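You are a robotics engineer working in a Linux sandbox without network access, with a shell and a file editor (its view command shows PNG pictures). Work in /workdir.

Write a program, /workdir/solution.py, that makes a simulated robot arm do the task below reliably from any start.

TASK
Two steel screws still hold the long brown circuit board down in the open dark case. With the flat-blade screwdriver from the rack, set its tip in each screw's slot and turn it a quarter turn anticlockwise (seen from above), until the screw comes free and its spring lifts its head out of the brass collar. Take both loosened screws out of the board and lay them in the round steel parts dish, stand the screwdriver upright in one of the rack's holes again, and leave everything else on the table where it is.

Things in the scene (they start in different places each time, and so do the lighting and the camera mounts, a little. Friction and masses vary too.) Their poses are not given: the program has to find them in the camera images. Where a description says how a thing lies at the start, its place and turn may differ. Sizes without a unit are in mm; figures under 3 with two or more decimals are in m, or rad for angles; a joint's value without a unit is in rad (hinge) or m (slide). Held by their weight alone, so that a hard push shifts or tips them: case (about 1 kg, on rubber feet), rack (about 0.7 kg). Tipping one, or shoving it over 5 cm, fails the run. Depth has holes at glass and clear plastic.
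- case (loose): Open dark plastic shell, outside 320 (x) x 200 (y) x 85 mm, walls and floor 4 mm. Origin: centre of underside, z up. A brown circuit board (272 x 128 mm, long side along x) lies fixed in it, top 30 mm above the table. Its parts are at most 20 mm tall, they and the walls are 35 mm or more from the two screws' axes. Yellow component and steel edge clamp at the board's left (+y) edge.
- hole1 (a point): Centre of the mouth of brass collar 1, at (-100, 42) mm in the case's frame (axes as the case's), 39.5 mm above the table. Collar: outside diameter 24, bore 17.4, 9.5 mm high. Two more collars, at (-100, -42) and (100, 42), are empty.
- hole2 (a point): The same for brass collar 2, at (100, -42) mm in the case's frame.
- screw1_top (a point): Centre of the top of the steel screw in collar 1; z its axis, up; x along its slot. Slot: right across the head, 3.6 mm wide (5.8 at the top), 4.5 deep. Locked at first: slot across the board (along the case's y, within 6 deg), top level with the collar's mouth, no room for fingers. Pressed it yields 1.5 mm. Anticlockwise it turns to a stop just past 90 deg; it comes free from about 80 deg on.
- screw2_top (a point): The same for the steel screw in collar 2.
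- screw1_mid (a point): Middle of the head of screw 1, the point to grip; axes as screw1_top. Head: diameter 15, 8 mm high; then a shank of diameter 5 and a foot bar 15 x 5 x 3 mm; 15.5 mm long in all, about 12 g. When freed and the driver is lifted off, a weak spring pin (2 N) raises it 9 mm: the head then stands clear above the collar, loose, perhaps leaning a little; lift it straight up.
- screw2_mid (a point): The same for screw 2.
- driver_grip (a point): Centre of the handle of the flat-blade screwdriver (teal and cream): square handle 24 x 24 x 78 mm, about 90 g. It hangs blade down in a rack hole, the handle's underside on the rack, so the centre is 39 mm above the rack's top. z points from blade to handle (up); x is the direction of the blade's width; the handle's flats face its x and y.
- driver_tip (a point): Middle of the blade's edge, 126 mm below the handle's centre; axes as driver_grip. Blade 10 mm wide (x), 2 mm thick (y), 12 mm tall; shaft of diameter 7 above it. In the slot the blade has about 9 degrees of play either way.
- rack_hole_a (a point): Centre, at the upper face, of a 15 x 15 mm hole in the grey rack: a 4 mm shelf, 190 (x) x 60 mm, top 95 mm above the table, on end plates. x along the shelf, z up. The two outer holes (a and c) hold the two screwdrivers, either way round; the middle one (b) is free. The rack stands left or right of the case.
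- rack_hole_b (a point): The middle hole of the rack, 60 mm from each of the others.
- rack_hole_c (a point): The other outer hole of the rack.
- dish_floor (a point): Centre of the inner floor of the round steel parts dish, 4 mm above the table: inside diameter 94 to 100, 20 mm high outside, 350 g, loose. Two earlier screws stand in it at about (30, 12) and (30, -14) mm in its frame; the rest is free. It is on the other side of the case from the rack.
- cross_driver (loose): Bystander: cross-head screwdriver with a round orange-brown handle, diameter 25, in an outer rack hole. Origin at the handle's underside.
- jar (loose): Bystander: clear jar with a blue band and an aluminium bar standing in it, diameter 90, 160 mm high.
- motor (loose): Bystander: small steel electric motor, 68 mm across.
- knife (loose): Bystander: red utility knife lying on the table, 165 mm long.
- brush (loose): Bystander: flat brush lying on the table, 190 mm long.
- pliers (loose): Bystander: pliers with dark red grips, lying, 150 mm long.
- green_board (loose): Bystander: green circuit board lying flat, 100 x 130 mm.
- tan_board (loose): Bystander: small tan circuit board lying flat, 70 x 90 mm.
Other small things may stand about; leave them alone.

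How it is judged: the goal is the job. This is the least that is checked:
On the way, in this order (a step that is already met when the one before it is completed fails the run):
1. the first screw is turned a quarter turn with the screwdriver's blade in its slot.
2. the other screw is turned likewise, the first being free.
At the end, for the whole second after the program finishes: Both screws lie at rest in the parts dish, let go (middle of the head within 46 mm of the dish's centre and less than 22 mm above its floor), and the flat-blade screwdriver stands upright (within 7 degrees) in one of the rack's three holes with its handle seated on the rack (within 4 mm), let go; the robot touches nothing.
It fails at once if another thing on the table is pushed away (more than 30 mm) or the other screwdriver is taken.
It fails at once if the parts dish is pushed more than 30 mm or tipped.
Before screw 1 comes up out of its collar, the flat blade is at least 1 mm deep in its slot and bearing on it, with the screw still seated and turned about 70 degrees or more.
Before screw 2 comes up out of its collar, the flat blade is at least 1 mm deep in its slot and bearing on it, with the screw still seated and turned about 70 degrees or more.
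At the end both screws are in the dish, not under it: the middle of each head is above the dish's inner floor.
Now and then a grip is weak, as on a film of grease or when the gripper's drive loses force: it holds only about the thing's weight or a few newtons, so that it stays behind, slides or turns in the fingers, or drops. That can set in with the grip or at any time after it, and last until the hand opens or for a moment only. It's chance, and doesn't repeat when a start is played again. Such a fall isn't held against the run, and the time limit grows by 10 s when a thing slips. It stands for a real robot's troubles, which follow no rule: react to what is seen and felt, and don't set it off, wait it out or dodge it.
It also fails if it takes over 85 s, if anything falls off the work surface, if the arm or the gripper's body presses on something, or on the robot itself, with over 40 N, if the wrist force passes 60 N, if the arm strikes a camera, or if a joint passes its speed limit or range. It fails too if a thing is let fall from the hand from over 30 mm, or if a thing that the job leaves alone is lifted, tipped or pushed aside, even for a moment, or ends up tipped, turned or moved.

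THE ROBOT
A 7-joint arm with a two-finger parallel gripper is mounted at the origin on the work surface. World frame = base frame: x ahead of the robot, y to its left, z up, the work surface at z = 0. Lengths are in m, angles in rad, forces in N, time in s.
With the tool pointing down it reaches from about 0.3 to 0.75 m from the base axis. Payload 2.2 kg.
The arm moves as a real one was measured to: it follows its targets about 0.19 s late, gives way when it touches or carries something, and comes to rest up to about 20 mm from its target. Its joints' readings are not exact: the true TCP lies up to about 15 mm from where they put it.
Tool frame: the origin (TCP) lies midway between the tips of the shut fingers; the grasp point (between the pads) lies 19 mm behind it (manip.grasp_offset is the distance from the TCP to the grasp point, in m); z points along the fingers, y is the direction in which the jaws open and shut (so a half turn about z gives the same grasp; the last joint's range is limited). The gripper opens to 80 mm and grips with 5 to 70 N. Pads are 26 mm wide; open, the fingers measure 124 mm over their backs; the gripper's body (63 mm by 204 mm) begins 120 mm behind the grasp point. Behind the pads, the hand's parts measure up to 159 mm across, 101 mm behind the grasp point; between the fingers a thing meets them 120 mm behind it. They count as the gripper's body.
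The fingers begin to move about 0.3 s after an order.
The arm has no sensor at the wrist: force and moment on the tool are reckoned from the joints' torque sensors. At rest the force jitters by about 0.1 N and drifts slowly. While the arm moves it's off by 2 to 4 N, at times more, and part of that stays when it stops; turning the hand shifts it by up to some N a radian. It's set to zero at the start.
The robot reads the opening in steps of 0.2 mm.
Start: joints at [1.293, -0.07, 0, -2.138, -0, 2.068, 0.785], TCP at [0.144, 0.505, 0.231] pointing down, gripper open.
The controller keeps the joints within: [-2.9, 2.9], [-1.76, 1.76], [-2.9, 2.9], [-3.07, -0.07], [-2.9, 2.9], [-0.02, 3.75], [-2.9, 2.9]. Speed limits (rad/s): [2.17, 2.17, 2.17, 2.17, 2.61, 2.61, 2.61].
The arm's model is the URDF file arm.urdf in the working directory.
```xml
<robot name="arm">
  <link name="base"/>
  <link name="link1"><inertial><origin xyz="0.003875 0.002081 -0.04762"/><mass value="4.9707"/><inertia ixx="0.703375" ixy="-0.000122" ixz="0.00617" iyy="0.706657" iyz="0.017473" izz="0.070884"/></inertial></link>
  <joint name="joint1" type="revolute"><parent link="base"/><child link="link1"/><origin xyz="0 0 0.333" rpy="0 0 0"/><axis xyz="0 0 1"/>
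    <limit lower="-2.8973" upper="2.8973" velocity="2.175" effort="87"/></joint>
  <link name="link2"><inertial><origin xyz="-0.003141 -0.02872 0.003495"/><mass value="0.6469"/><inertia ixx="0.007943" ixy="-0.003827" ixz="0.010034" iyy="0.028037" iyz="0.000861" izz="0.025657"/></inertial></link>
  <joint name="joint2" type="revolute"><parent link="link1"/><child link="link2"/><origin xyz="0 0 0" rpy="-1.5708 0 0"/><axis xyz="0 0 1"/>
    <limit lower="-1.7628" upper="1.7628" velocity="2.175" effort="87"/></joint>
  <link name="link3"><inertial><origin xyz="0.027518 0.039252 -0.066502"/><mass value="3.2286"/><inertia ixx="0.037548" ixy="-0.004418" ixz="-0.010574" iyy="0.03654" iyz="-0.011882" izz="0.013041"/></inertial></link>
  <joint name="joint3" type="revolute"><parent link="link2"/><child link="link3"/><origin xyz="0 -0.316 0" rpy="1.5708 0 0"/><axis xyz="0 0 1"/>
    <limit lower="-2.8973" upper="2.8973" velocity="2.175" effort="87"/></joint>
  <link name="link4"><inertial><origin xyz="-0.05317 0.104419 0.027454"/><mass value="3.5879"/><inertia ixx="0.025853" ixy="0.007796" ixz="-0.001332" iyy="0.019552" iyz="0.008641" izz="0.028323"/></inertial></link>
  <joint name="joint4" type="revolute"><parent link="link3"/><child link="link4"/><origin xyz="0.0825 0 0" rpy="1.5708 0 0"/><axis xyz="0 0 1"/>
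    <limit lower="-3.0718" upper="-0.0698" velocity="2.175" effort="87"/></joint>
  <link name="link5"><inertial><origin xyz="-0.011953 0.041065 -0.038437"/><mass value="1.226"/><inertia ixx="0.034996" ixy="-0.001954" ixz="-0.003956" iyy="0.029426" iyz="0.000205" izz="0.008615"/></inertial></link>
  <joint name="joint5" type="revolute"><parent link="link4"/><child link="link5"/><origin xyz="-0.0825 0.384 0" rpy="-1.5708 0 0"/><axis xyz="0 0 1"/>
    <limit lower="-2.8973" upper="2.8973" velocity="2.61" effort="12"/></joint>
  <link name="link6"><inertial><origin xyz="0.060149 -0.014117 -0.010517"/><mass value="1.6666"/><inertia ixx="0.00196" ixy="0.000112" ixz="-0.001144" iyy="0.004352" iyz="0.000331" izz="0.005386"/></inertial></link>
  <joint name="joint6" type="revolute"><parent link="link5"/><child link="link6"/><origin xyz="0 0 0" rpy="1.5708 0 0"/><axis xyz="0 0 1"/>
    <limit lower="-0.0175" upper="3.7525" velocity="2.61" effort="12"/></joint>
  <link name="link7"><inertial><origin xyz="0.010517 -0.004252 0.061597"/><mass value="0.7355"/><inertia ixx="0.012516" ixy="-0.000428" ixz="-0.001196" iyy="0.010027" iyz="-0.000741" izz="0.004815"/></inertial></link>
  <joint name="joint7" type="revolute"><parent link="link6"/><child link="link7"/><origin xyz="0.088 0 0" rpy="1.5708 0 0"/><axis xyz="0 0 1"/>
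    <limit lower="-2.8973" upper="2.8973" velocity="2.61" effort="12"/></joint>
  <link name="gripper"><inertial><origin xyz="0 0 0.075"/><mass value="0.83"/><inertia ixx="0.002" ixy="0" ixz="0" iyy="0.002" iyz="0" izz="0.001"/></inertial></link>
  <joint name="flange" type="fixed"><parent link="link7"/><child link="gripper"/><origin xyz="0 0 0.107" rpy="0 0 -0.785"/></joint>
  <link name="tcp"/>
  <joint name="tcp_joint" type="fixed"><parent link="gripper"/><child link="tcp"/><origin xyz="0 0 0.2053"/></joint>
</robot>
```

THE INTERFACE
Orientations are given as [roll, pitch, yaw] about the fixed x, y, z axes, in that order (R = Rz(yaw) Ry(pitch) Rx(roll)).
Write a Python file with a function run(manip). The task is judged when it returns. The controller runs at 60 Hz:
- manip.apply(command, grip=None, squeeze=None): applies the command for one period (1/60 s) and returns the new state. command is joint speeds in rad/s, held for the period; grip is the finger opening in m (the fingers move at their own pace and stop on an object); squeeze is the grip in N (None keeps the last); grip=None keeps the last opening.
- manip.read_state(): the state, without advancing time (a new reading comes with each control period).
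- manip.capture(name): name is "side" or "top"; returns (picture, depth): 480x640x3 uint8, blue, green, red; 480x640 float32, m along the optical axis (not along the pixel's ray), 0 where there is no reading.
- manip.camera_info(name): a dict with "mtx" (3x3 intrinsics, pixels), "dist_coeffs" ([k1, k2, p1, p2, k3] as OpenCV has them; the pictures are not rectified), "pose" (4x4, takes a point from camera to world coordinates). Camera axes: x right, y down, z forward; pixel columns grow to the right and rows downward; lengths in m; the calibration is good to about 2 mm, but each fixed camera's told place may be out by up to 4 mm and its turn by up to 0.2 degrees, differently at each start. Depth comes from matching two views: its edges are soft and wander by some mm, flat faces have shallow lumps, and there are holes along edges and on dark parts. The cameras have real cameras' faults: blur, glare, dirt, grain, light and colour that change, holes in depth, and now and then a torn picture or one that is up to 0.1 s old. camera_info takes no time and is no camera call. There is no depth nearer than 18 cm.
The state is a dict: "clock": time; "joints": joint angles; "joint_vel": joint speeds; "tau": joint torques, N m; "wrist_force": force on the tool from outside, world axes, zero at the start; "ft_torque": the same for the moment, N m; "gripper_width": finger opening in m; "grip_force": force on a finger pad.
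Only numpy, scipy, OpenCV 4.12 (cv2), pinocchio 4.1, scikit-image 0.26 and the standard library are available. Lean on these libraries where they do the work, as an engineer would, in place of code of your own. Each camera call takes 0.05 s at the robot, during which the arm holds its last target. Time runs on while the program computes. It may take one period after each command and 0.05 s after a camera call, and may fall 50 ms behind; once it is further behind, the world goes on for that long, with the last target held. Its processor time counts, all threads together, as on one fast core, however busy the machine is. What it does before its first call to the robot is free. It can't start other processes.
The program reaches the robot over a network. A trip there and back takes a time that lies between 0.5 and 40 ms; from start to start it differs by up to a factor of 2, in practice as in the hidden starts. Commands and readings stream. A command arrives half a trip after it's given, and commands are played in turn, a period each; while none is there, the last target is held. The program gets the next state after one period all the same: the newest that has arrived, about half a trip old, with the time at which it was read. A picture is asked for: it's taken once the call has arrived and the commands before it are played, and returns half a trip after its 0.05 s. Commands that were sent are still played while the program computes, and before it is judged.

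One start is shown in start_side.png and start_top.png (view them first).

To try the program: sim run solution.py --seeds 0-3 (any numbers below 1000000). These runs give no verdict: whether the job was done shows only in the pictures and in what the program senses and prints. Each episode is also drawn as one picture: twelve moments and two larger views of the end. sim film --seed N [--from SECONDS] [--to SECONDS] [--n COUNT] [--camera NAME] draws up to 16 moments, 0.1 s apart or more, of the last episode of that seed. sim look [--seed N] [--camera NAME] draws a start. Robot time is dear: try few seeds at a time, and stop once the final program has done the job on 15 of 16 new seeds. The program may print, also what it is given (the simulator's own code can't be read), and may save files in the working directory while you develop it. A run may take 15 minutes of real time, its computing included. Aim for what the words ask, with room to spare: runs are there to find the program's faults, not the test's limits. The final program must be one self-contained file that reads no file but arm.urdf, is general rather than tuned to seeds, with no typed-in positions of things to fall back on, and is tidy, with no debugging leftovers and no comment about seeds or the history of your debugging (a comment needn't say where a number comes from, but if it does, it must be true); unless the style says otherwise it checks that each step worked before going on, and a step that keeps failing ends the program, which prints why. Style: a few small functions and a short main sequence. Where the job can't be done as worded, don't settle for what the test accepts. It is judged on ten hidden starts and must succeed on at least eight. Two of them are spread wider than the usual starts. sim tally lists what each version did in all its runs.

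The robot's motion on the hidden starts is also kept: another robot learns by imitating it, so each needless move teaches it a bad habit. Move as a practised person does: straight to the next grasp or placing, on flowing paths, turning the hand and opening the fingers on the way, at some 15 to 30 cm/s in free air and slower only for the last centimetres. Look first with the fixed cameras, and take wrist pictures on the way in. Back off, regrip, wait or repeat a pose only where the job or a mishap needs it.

View /workdir/start_side.png

View /workdir/start_top.png

```bash
cd /workdir; ls -la; sim --help; sim run --help; sim film --help; sim look --help; nproc; python -V
```

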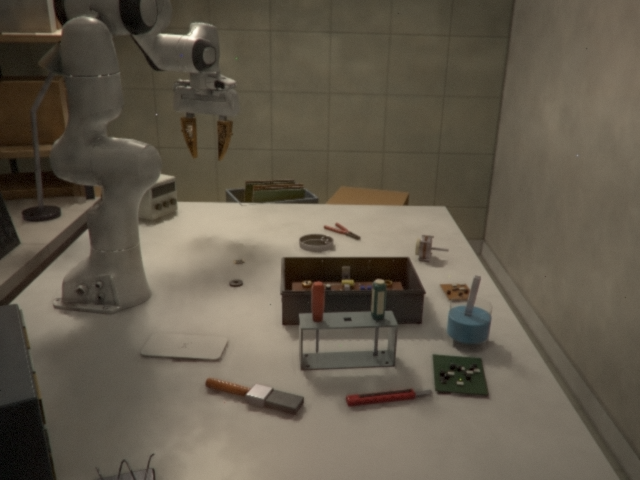

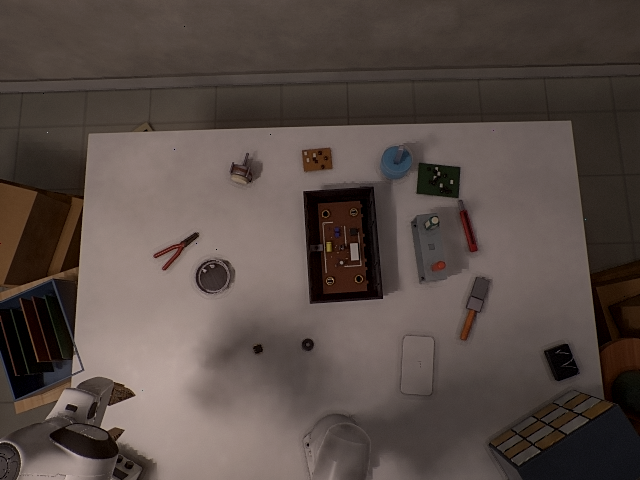

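```text
total 736
drwxr-xr-x  3 agent agent   4096 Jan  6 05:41 .
drwxr-xr-x 23 root  root    4096 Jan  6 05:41 ..
-rw-r--r--  1 agent agent   3568 Jan  1  1970 arm.urdf
drwxr-xr-x  2 agent agent   4096 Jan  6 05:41 pics
-rw-r--r--  1 agent agent 355964 Jan  1  1970 start_side.png
-rw-r--r--  1 agent agent 380595 Jan  1  1970 start_top.png
usage: sim [-h] {run,look,film,tally} ...

positional arguments:
  {run,look,film,tally}

options:
  -h, --help            show this help message and exit
usage: sim run [-h] [--seeds SEEDS] [--film] program

positional arguments:
  program

options:
  -h, --help     show this help message and exit
  --seeds SEEDS
  --film
usage: sim film [-h] [--seed SEED] [--from START] [--to STOP] [--n N]
                [--camera CAMERA]

options:
  -h, --help       show this help message and exit
  --seed SEED
  --from START
  --to STOP
  --n N
  --camera CAMERA
usage: sim look [-h] [--seed SEED] [--camera CAMERA]

options:
  -h, --help       show this help message and exit
  --seed SEED
  --camera CAMERA
4
Python 3.13.15
```

```bash
cd /workdir; mkdir -p d; cat > grab.py <<'E'
import numpy as np, pickle, time, os
def run(m):
    out={}
    for n in ("top","side"):
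        out[n]=dict(info=m.camera_info(n),fr=[m.capture(n) for _ in range(6)])
    out['s']=m.read_state()
    print(out['top']['info'],out['side']['info'],out['s'],m.grasp_offset,[a for a in dir(m) if a[0]!='_'])
    k=len(os.listdir('d'))
    pickle.dump(out,open(f'd/g{k}.pkl','wb'))
E
time sim run grab.py --seeds 0-1; ls d pics; sim tally; python -c "import matplotlib"
```

```text
seed 0: ran (1.91 s)
  peaks (forces smoothed over 0.04 s; joint_speed as a share of its limit): {'wrist_N': 0.09, 'joint_speed': 0.0}
  printed:
    {'mtx': array([[431.4       ,   0.        , 329.14666667],
           [  0.        , 430.93333333, 240.1       ],
           [  0.        ,   0.        ,   1.        ]]), 'dist_coeffs': array([-5.457e-02,  6.415e-02,  2.800e-04, -1.000e-05, -2.073e-02]), 'pose': array([[ 1.24091684e-02, -9.89099356e-01,  1.46725853e-01,
             3.58589562e-01],
           [-9.99922880e-01, -1.23476741e-02,  1.32992874e-03,
            -5.95034666e-03],
           [ 4.96291349e-04, -1.46731041e-01, -9.89176301e-01,
             1.31276023e+00],
           [ 0.00000000e+00,  0.00000000e+00,  0.00000000e+00,
             1.00000000e+00]])} {'mtx': array([[605.06666667,   0.        , 336.3       ],
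           [  0.        , 605.06666667, 253.76666667],
           [  0.        ,   0.        ,   1.        ]]), 'dist_coeffs': array([-0.0024,  0.    ,  0.    ,  0.    ,  0.    ]), 'pose': array([[ 0.99830653, -0.03347996,  0.04757264,  0.47227223],
           [-0.05701039, -0.40041471,  0.91455884, -1.33866075],
           [-0.01157061, -0.9157222 , -0.40164532,  0.68781688],
           [ 0.        ,  0.        ,  0.        ,  1.        ]])} {'clock': 0.6083, 'joints': array([ 1.29300802e+00, -6.41509197e-02,  6.81070584e-06, -2.13781846e+00,
            8.90410452e-06,  2.06793791e+00,  7.85015318e-01]), 'joint_vel': array([-0.00044905, -0.00124424,  0.00199459,  0.00124547,  0.00046422,
            0.00242142, -0.00166683]), 'tau': array([-2.85859113e-03, -2.89643942e+01, -9.02817632e-02,  2.32477141e+01,
            5.43237852e-01,  2.60880835e+00,  1.88656282e-02]), 'wrist_force': array([ 0.02528797, -0.08833772, -0.03560887]), 'ft_torque': array([-0.03157522,  0.00716205, -0.00311779]), 'grip_force': 0.0, 'gripper_width': 0.080496} 0.0189 ['Unreachable', 'apply', 'camera_info', 'capture', 'grasp_offset', 'read_state']
seed 1: ran (1.91 s)
  peaks (forces smoothed over 0.04 s; joint_speed as a share of its limit): {'wrist_N': 0.09, 'joint_speed': 0.0}
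  printed:
    {'mtx': array([[431.4       ,   0.        , 329.14666667],
           [  0.        , 430.93333333, 240.1       ],
           [  0.        ,   0.        ,   1.        ]]), 'dist_coeffs': array([-5.457e-02,  6.415e-02,  2.800e-04, -1.000e-05, -2.073e-02]), 'pose': array([[ 0.01411305, -0.98842541,  0.15104979,  0.36042267],
           [-0.99956225, -0.01787481, -0.0235753 ,  0.01397066],
           [ 0.02600241, -0.15065095, -0.98824499,  1.29623594],
           [ 0.        ,  0.        ,  0.        ,  1.        ]])} {'mtx': array([[605.06666667,   0.        , 336.3       ],
           [  0.        , 605.06666667, 253.76666667],
           [  0.        ,   0.        ,   1.        ]]), 'dist_coeffs': array([-0.0024,  0.    ,  0.    ,  0.    ,  0.    ]), 'pose': array([[ 0.99952844, -0.01745125,  0.02526546,  0.48869462],
           [-0.03007457, -0.39029656,  0.92019787, -1.34101803],
           [-0.00619758, -0.92052379, -0.39063735,  0.68339904],
           [ 0.        ,  0.        ,  0.        ,  1.        ]])} {'clock': 0.6083, 'joints': array([ 1.29299923e+00, -6.41496177e-02, -7.84998483e-07, -2.13781381e+00,
           -2.57539286e-07,  2.06791975e+00,  7.84996893e-01]), 'joint_vel': array([ 6.55867852e-04,  8.34628885e-04, -2.64344913e-04,  6.60317043e-05,
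           -6.09351437e-04,  1.68158767e-03,  2.45676138e-03]), 'tau': array([ 2.65430601e-02, -2.89567610e+01, -4.63394546e-02,  2.31980663e+01,
            5.83537535e-01,  2.53358534e+00,  3.62250641e-02]), 'wrist_force': array([-0.00121061,  0.07710891, -0.18299107]), 'ft_torque': array([ 0.00890721, -0.00403661,  0.00645376]), 'grip_force': 0.0, 'gripper_width': 0.080496} 0.0189 ['Unreachable', 'apply', 'camera_info', 'capture', 'grasp_offset', 'read_state']
2 run
d:
g0.pkl
g1.pkl

pics:
version 1, grab.py: 2 runs, on seeds 0-1; peak wrist force 0 N, highest fall 0 mm, largest shift of a thing to be left alone 0 mm
The program as it stands hasn't run.

real	0m8.843s
user	0m0.028s
sys	0m0.000s
Traceback (most recent call last):
  File "<string>", line 1, in <module>
    import matplotlib
ModuleNotFoundError: No module named 'matplotlib'
```

```bash
cd /workdir; cat > v.py <<'E'
import pickle,cv2,numpy as np,sys
g=pickle.load(open('d/g0.pkl','rb'))
def crop(im,x0,y0,x1,y1,s): return cv2.resize(im[y0:y1,x0:x1],None,fx=s,fy=s,interpolation=cv2.INTER_CUBIC)
f=g['top']['fr']
avg=np.mean([a for a,b in f],0)
a=crop(np.clip(f[0][0]*1.6,0,255).astype('u1'),180,160,480,320,4)
b=crop(np.clip(avg*1.6,0,255).astype('u1'),180,160,480,320,4)
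cv2.imwrite('a.png',np.vstack([a,b]))
def world(d,info):
    u,v=np.meshgrid(np.arange(640.),np.arange(480.))
    n=cv2.undistortPoints(np.stack([u,v],-1).reshape(-1,1,2),info['mtx'],info['dist_coeffs']).reshape(480,640,2)
    p=np.concatenate([n,np.ones((480,640,1))],-1)*d[...,None]
    return p@info['pose'][:3,:3].T+info['pose'][:3,3]
o=[]
for n in('top','side'):
    d=g[n]['fr'][0][1];P=world(d,g[n]['info'])
    c=cv2.applyColorMap(np.clip((P[...,2]+.02)/.2*255,0,255).astype('u1'),cv2.COLORMAP_TURBO);c[d==0]=0
    o.append(np.hstack([c,g[n]['fr'][0][0]]))
cv2.imwrite('b.png',np.vstack(o))
f=g['side']['fr']
cv2.imwrite('c.png',crop(np.clip(f[0][0]*1.4,0,255).astype('u1'),150,60,450,380,3))
E
python v.py
```

View /workdir/a.png

View /workdir/b.png

View /workdir/c.png

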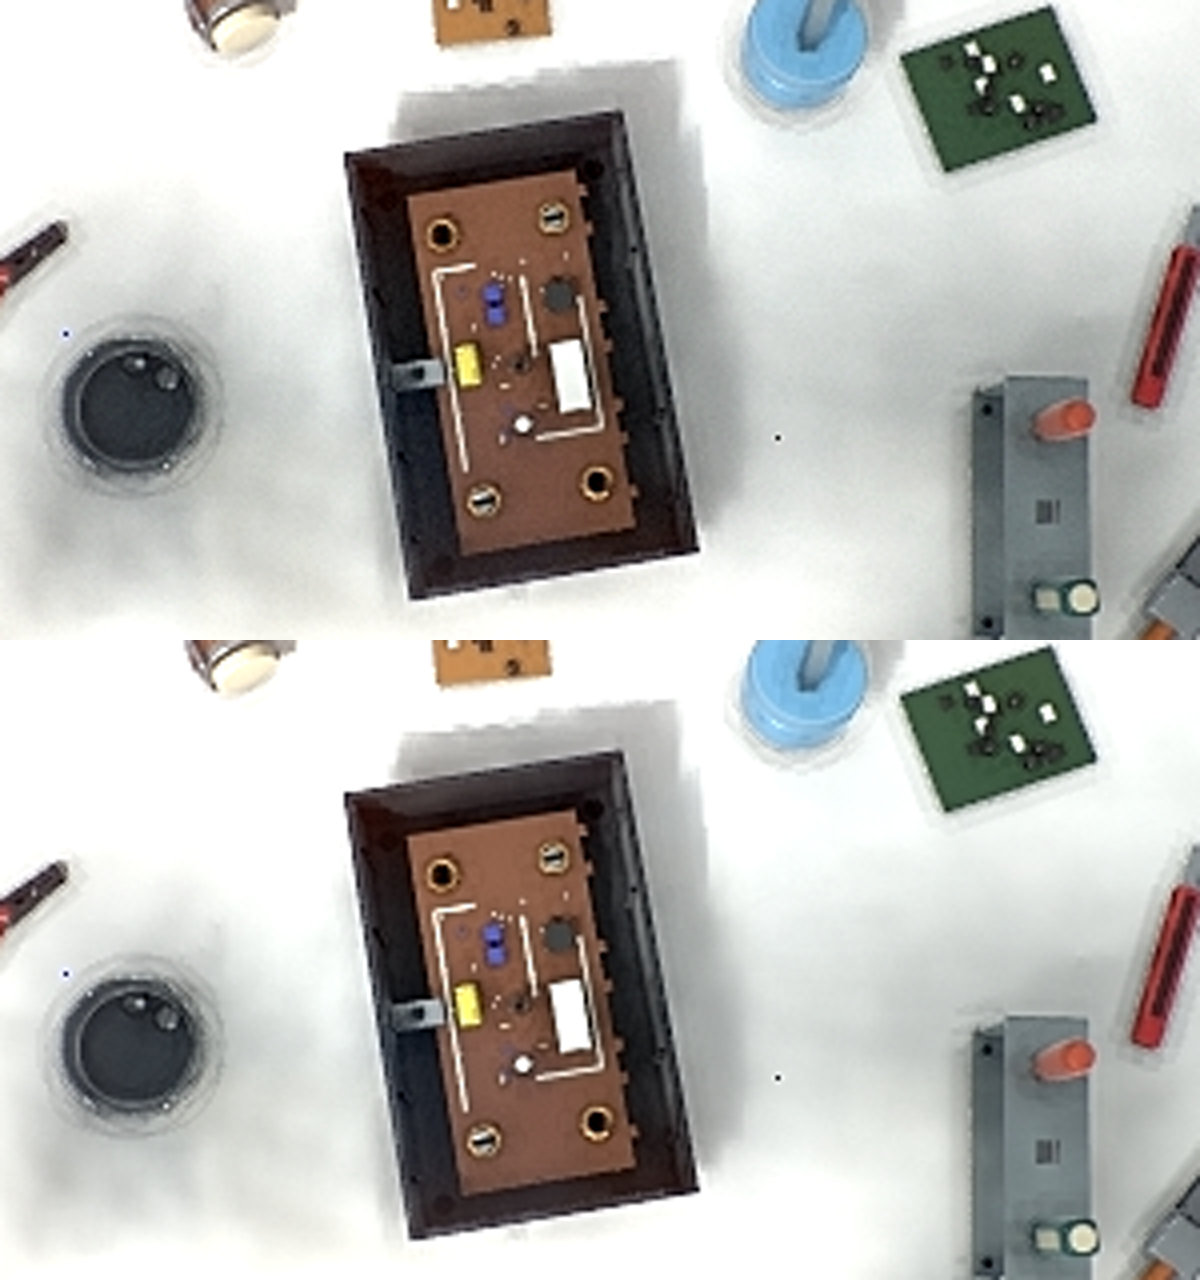

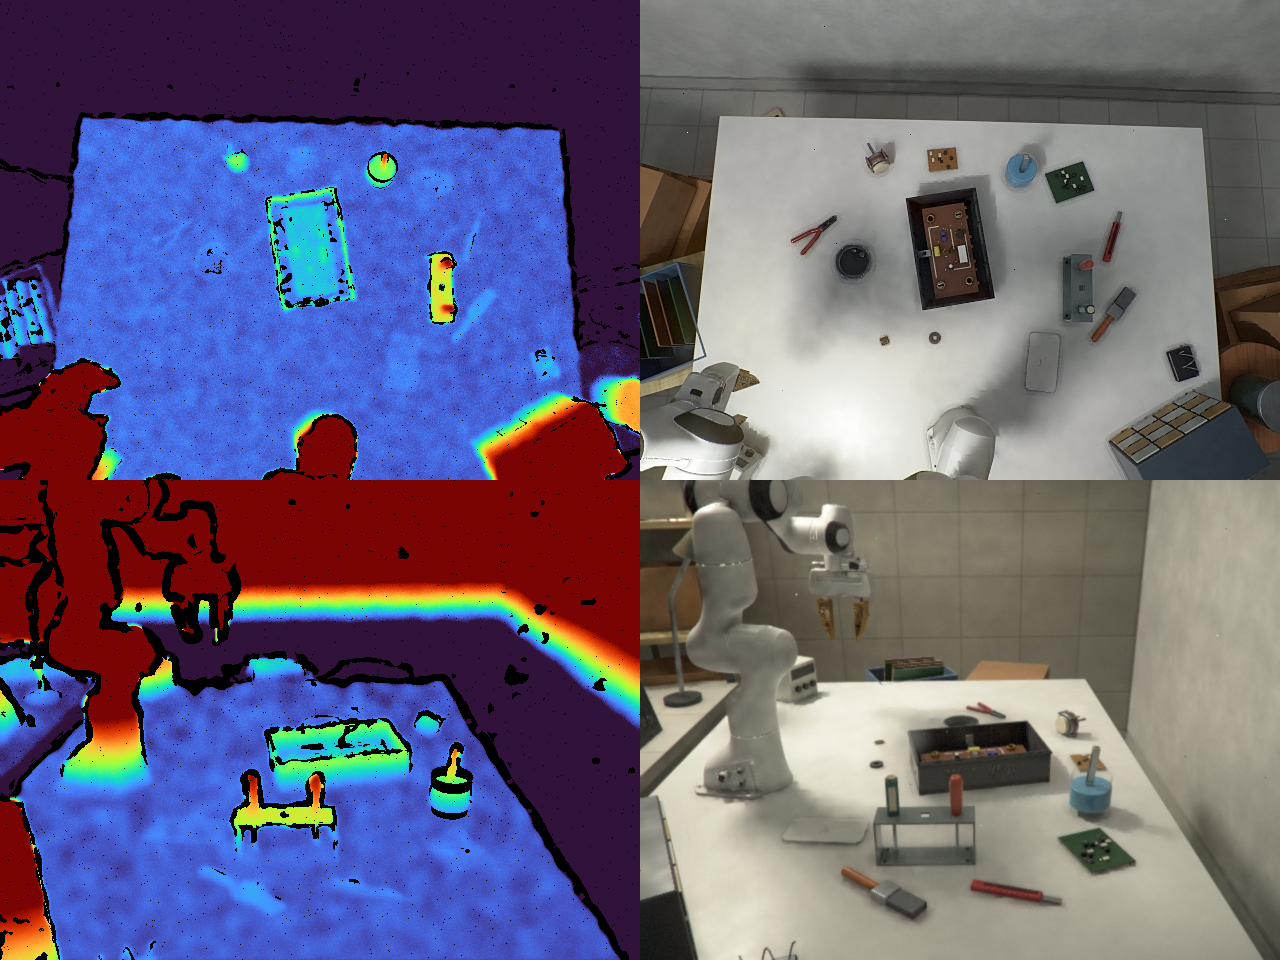

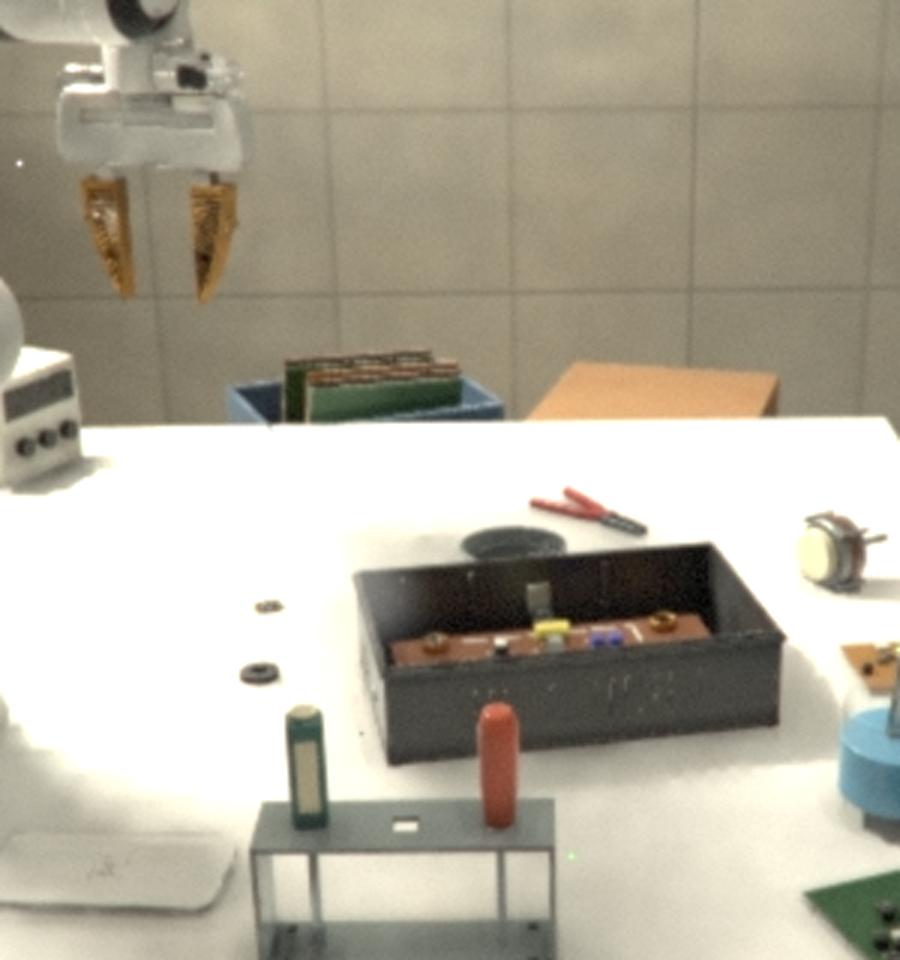

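```bash
cd /workdir; sed -i 's/^    print.*//; s/range(6)/range(3)/' grab.py; sed -i "s|k=len.*|k=int(out['top']['info']['pose'][0,3]*1e7)|; s|d/g{k}|d/h{k}|" grab.py;  sim run grab.py --seeds 2-15 | grep -c ran; ls -tr d
cat > v2.py <<'E'
import pickle,cv2,numpy as np,glob,os
fs=sorted(glob.glob('d/*.pkl'),key=os.path.getmtime)
T=[];S=[]
for f in fs:
    g=pickle.load(open(f,'rb'))
    T.append(g['top']['fr'][0][0][110:380,130:530]);S.append(g['side']['fr'][0][0][180:450,170:570])
for n,L in(('a',T),('b',S)):
    cv2.imwrite(n+'.png',np.vstack([np.hstack(L[i:i+4]) for i in range(0,16,4)]))
E
python v2.py
```

View /workdir/a.png

View /workdir/b.png

```text
14
g0.pkl
g1.pkl
h3632236.pkl
h3856261.pkl
h3564883.pkl
h3767021.pkl
h3559183.pkl
h3728567.pkl
h3457879.pkl
h3593997.pkl
h3555807.pkl
h3834931.pkl
h3718268.pkl
h3687505.pkl
h3888975.pkl
h3879731.pkl
```

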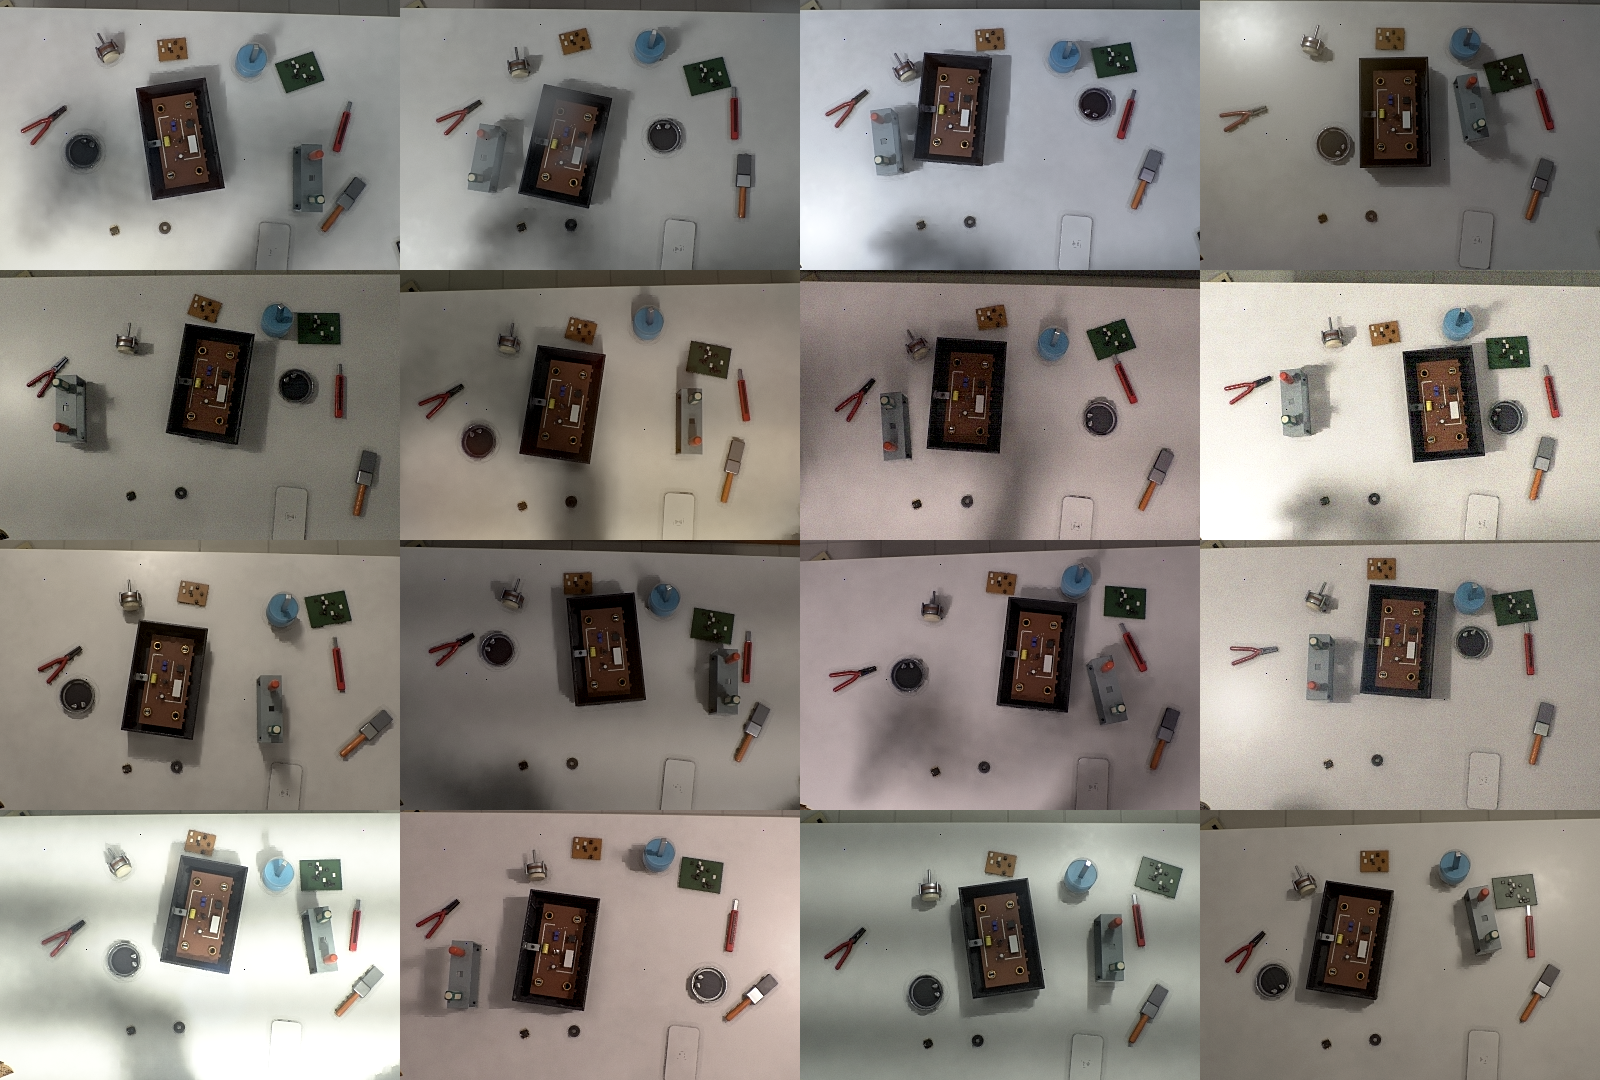

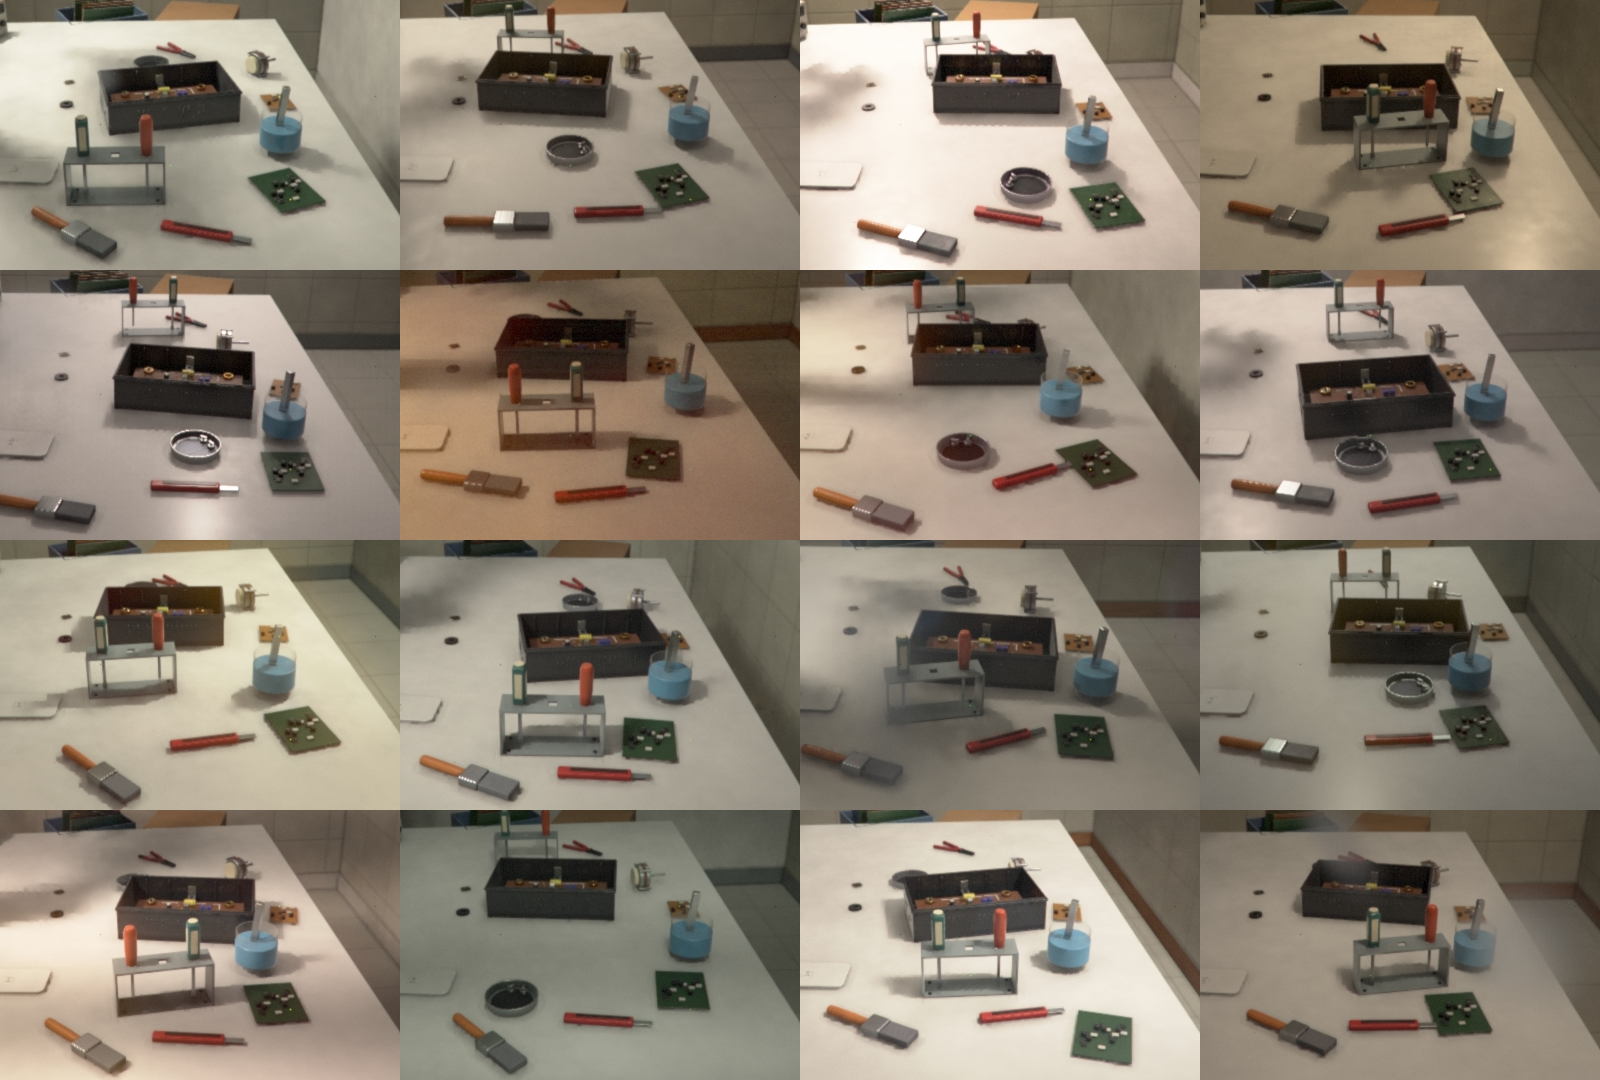

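```bash
cd /workdir; i=0; for f in $(ls -tr d); do mv d/$f d/s$(printf %02d $i).pkl; i=$((i+1)); done
cat > v3.py <<'E'
import pickle,cv2,numpy as np,glob,os
fs=sorted(glob.glob('d/s*.pkl'))
ct=[(310,178),(485,157),(885,142),(1475,108),(68,408),(690,420),(893,427),(1297,400),(270,708),(728,680),(1108,688),(1320,667),(320,938),(460,975),(1110,947),(1483,920)]
cs=[(115,160),(530,35),(957,35),(1400,125),(152,305),(547,405),(940,310),(1360,310),(130,655),(553,710),(935,680),(1365,580),(163,975),(526,840),(970,955),(1400,950)]
T=[];S=[]
for i,f in enumerate(fs):
    g=pickle.load(open(f,'rb'))
    for n,c,o,L,sz,s in(('top',ct,(130,110),T,(60,80),4),('side',cs,(170,180),S,(110,110),3.5)):
        im=np.mean([a for a,b in g[n]['fr']],0).astype('f4')
        p=cv2.getRectSubPix(im,sz,(c[i][0]%400+o[0],c[i][1]%270+o[1]))
        p=p/np.percentile(p,90)*230
        L.append(cv2.resize(p,None,fx=s,fy=s,interpolation=cv2.INTER_CUBIC).clip(0,255).astype('u1'))
cv2.imwrite('a.png',np.vstack([np.hstack(T[i:i+6]) for i in (0,6,10)]))
cv2.imwrite('b.png',np.vstack([np.hstack(S[i:i+4]) for i in range(0,16,4)]))
E
python v3.py
```

View /workdir/a.png

View /workdir/b.png

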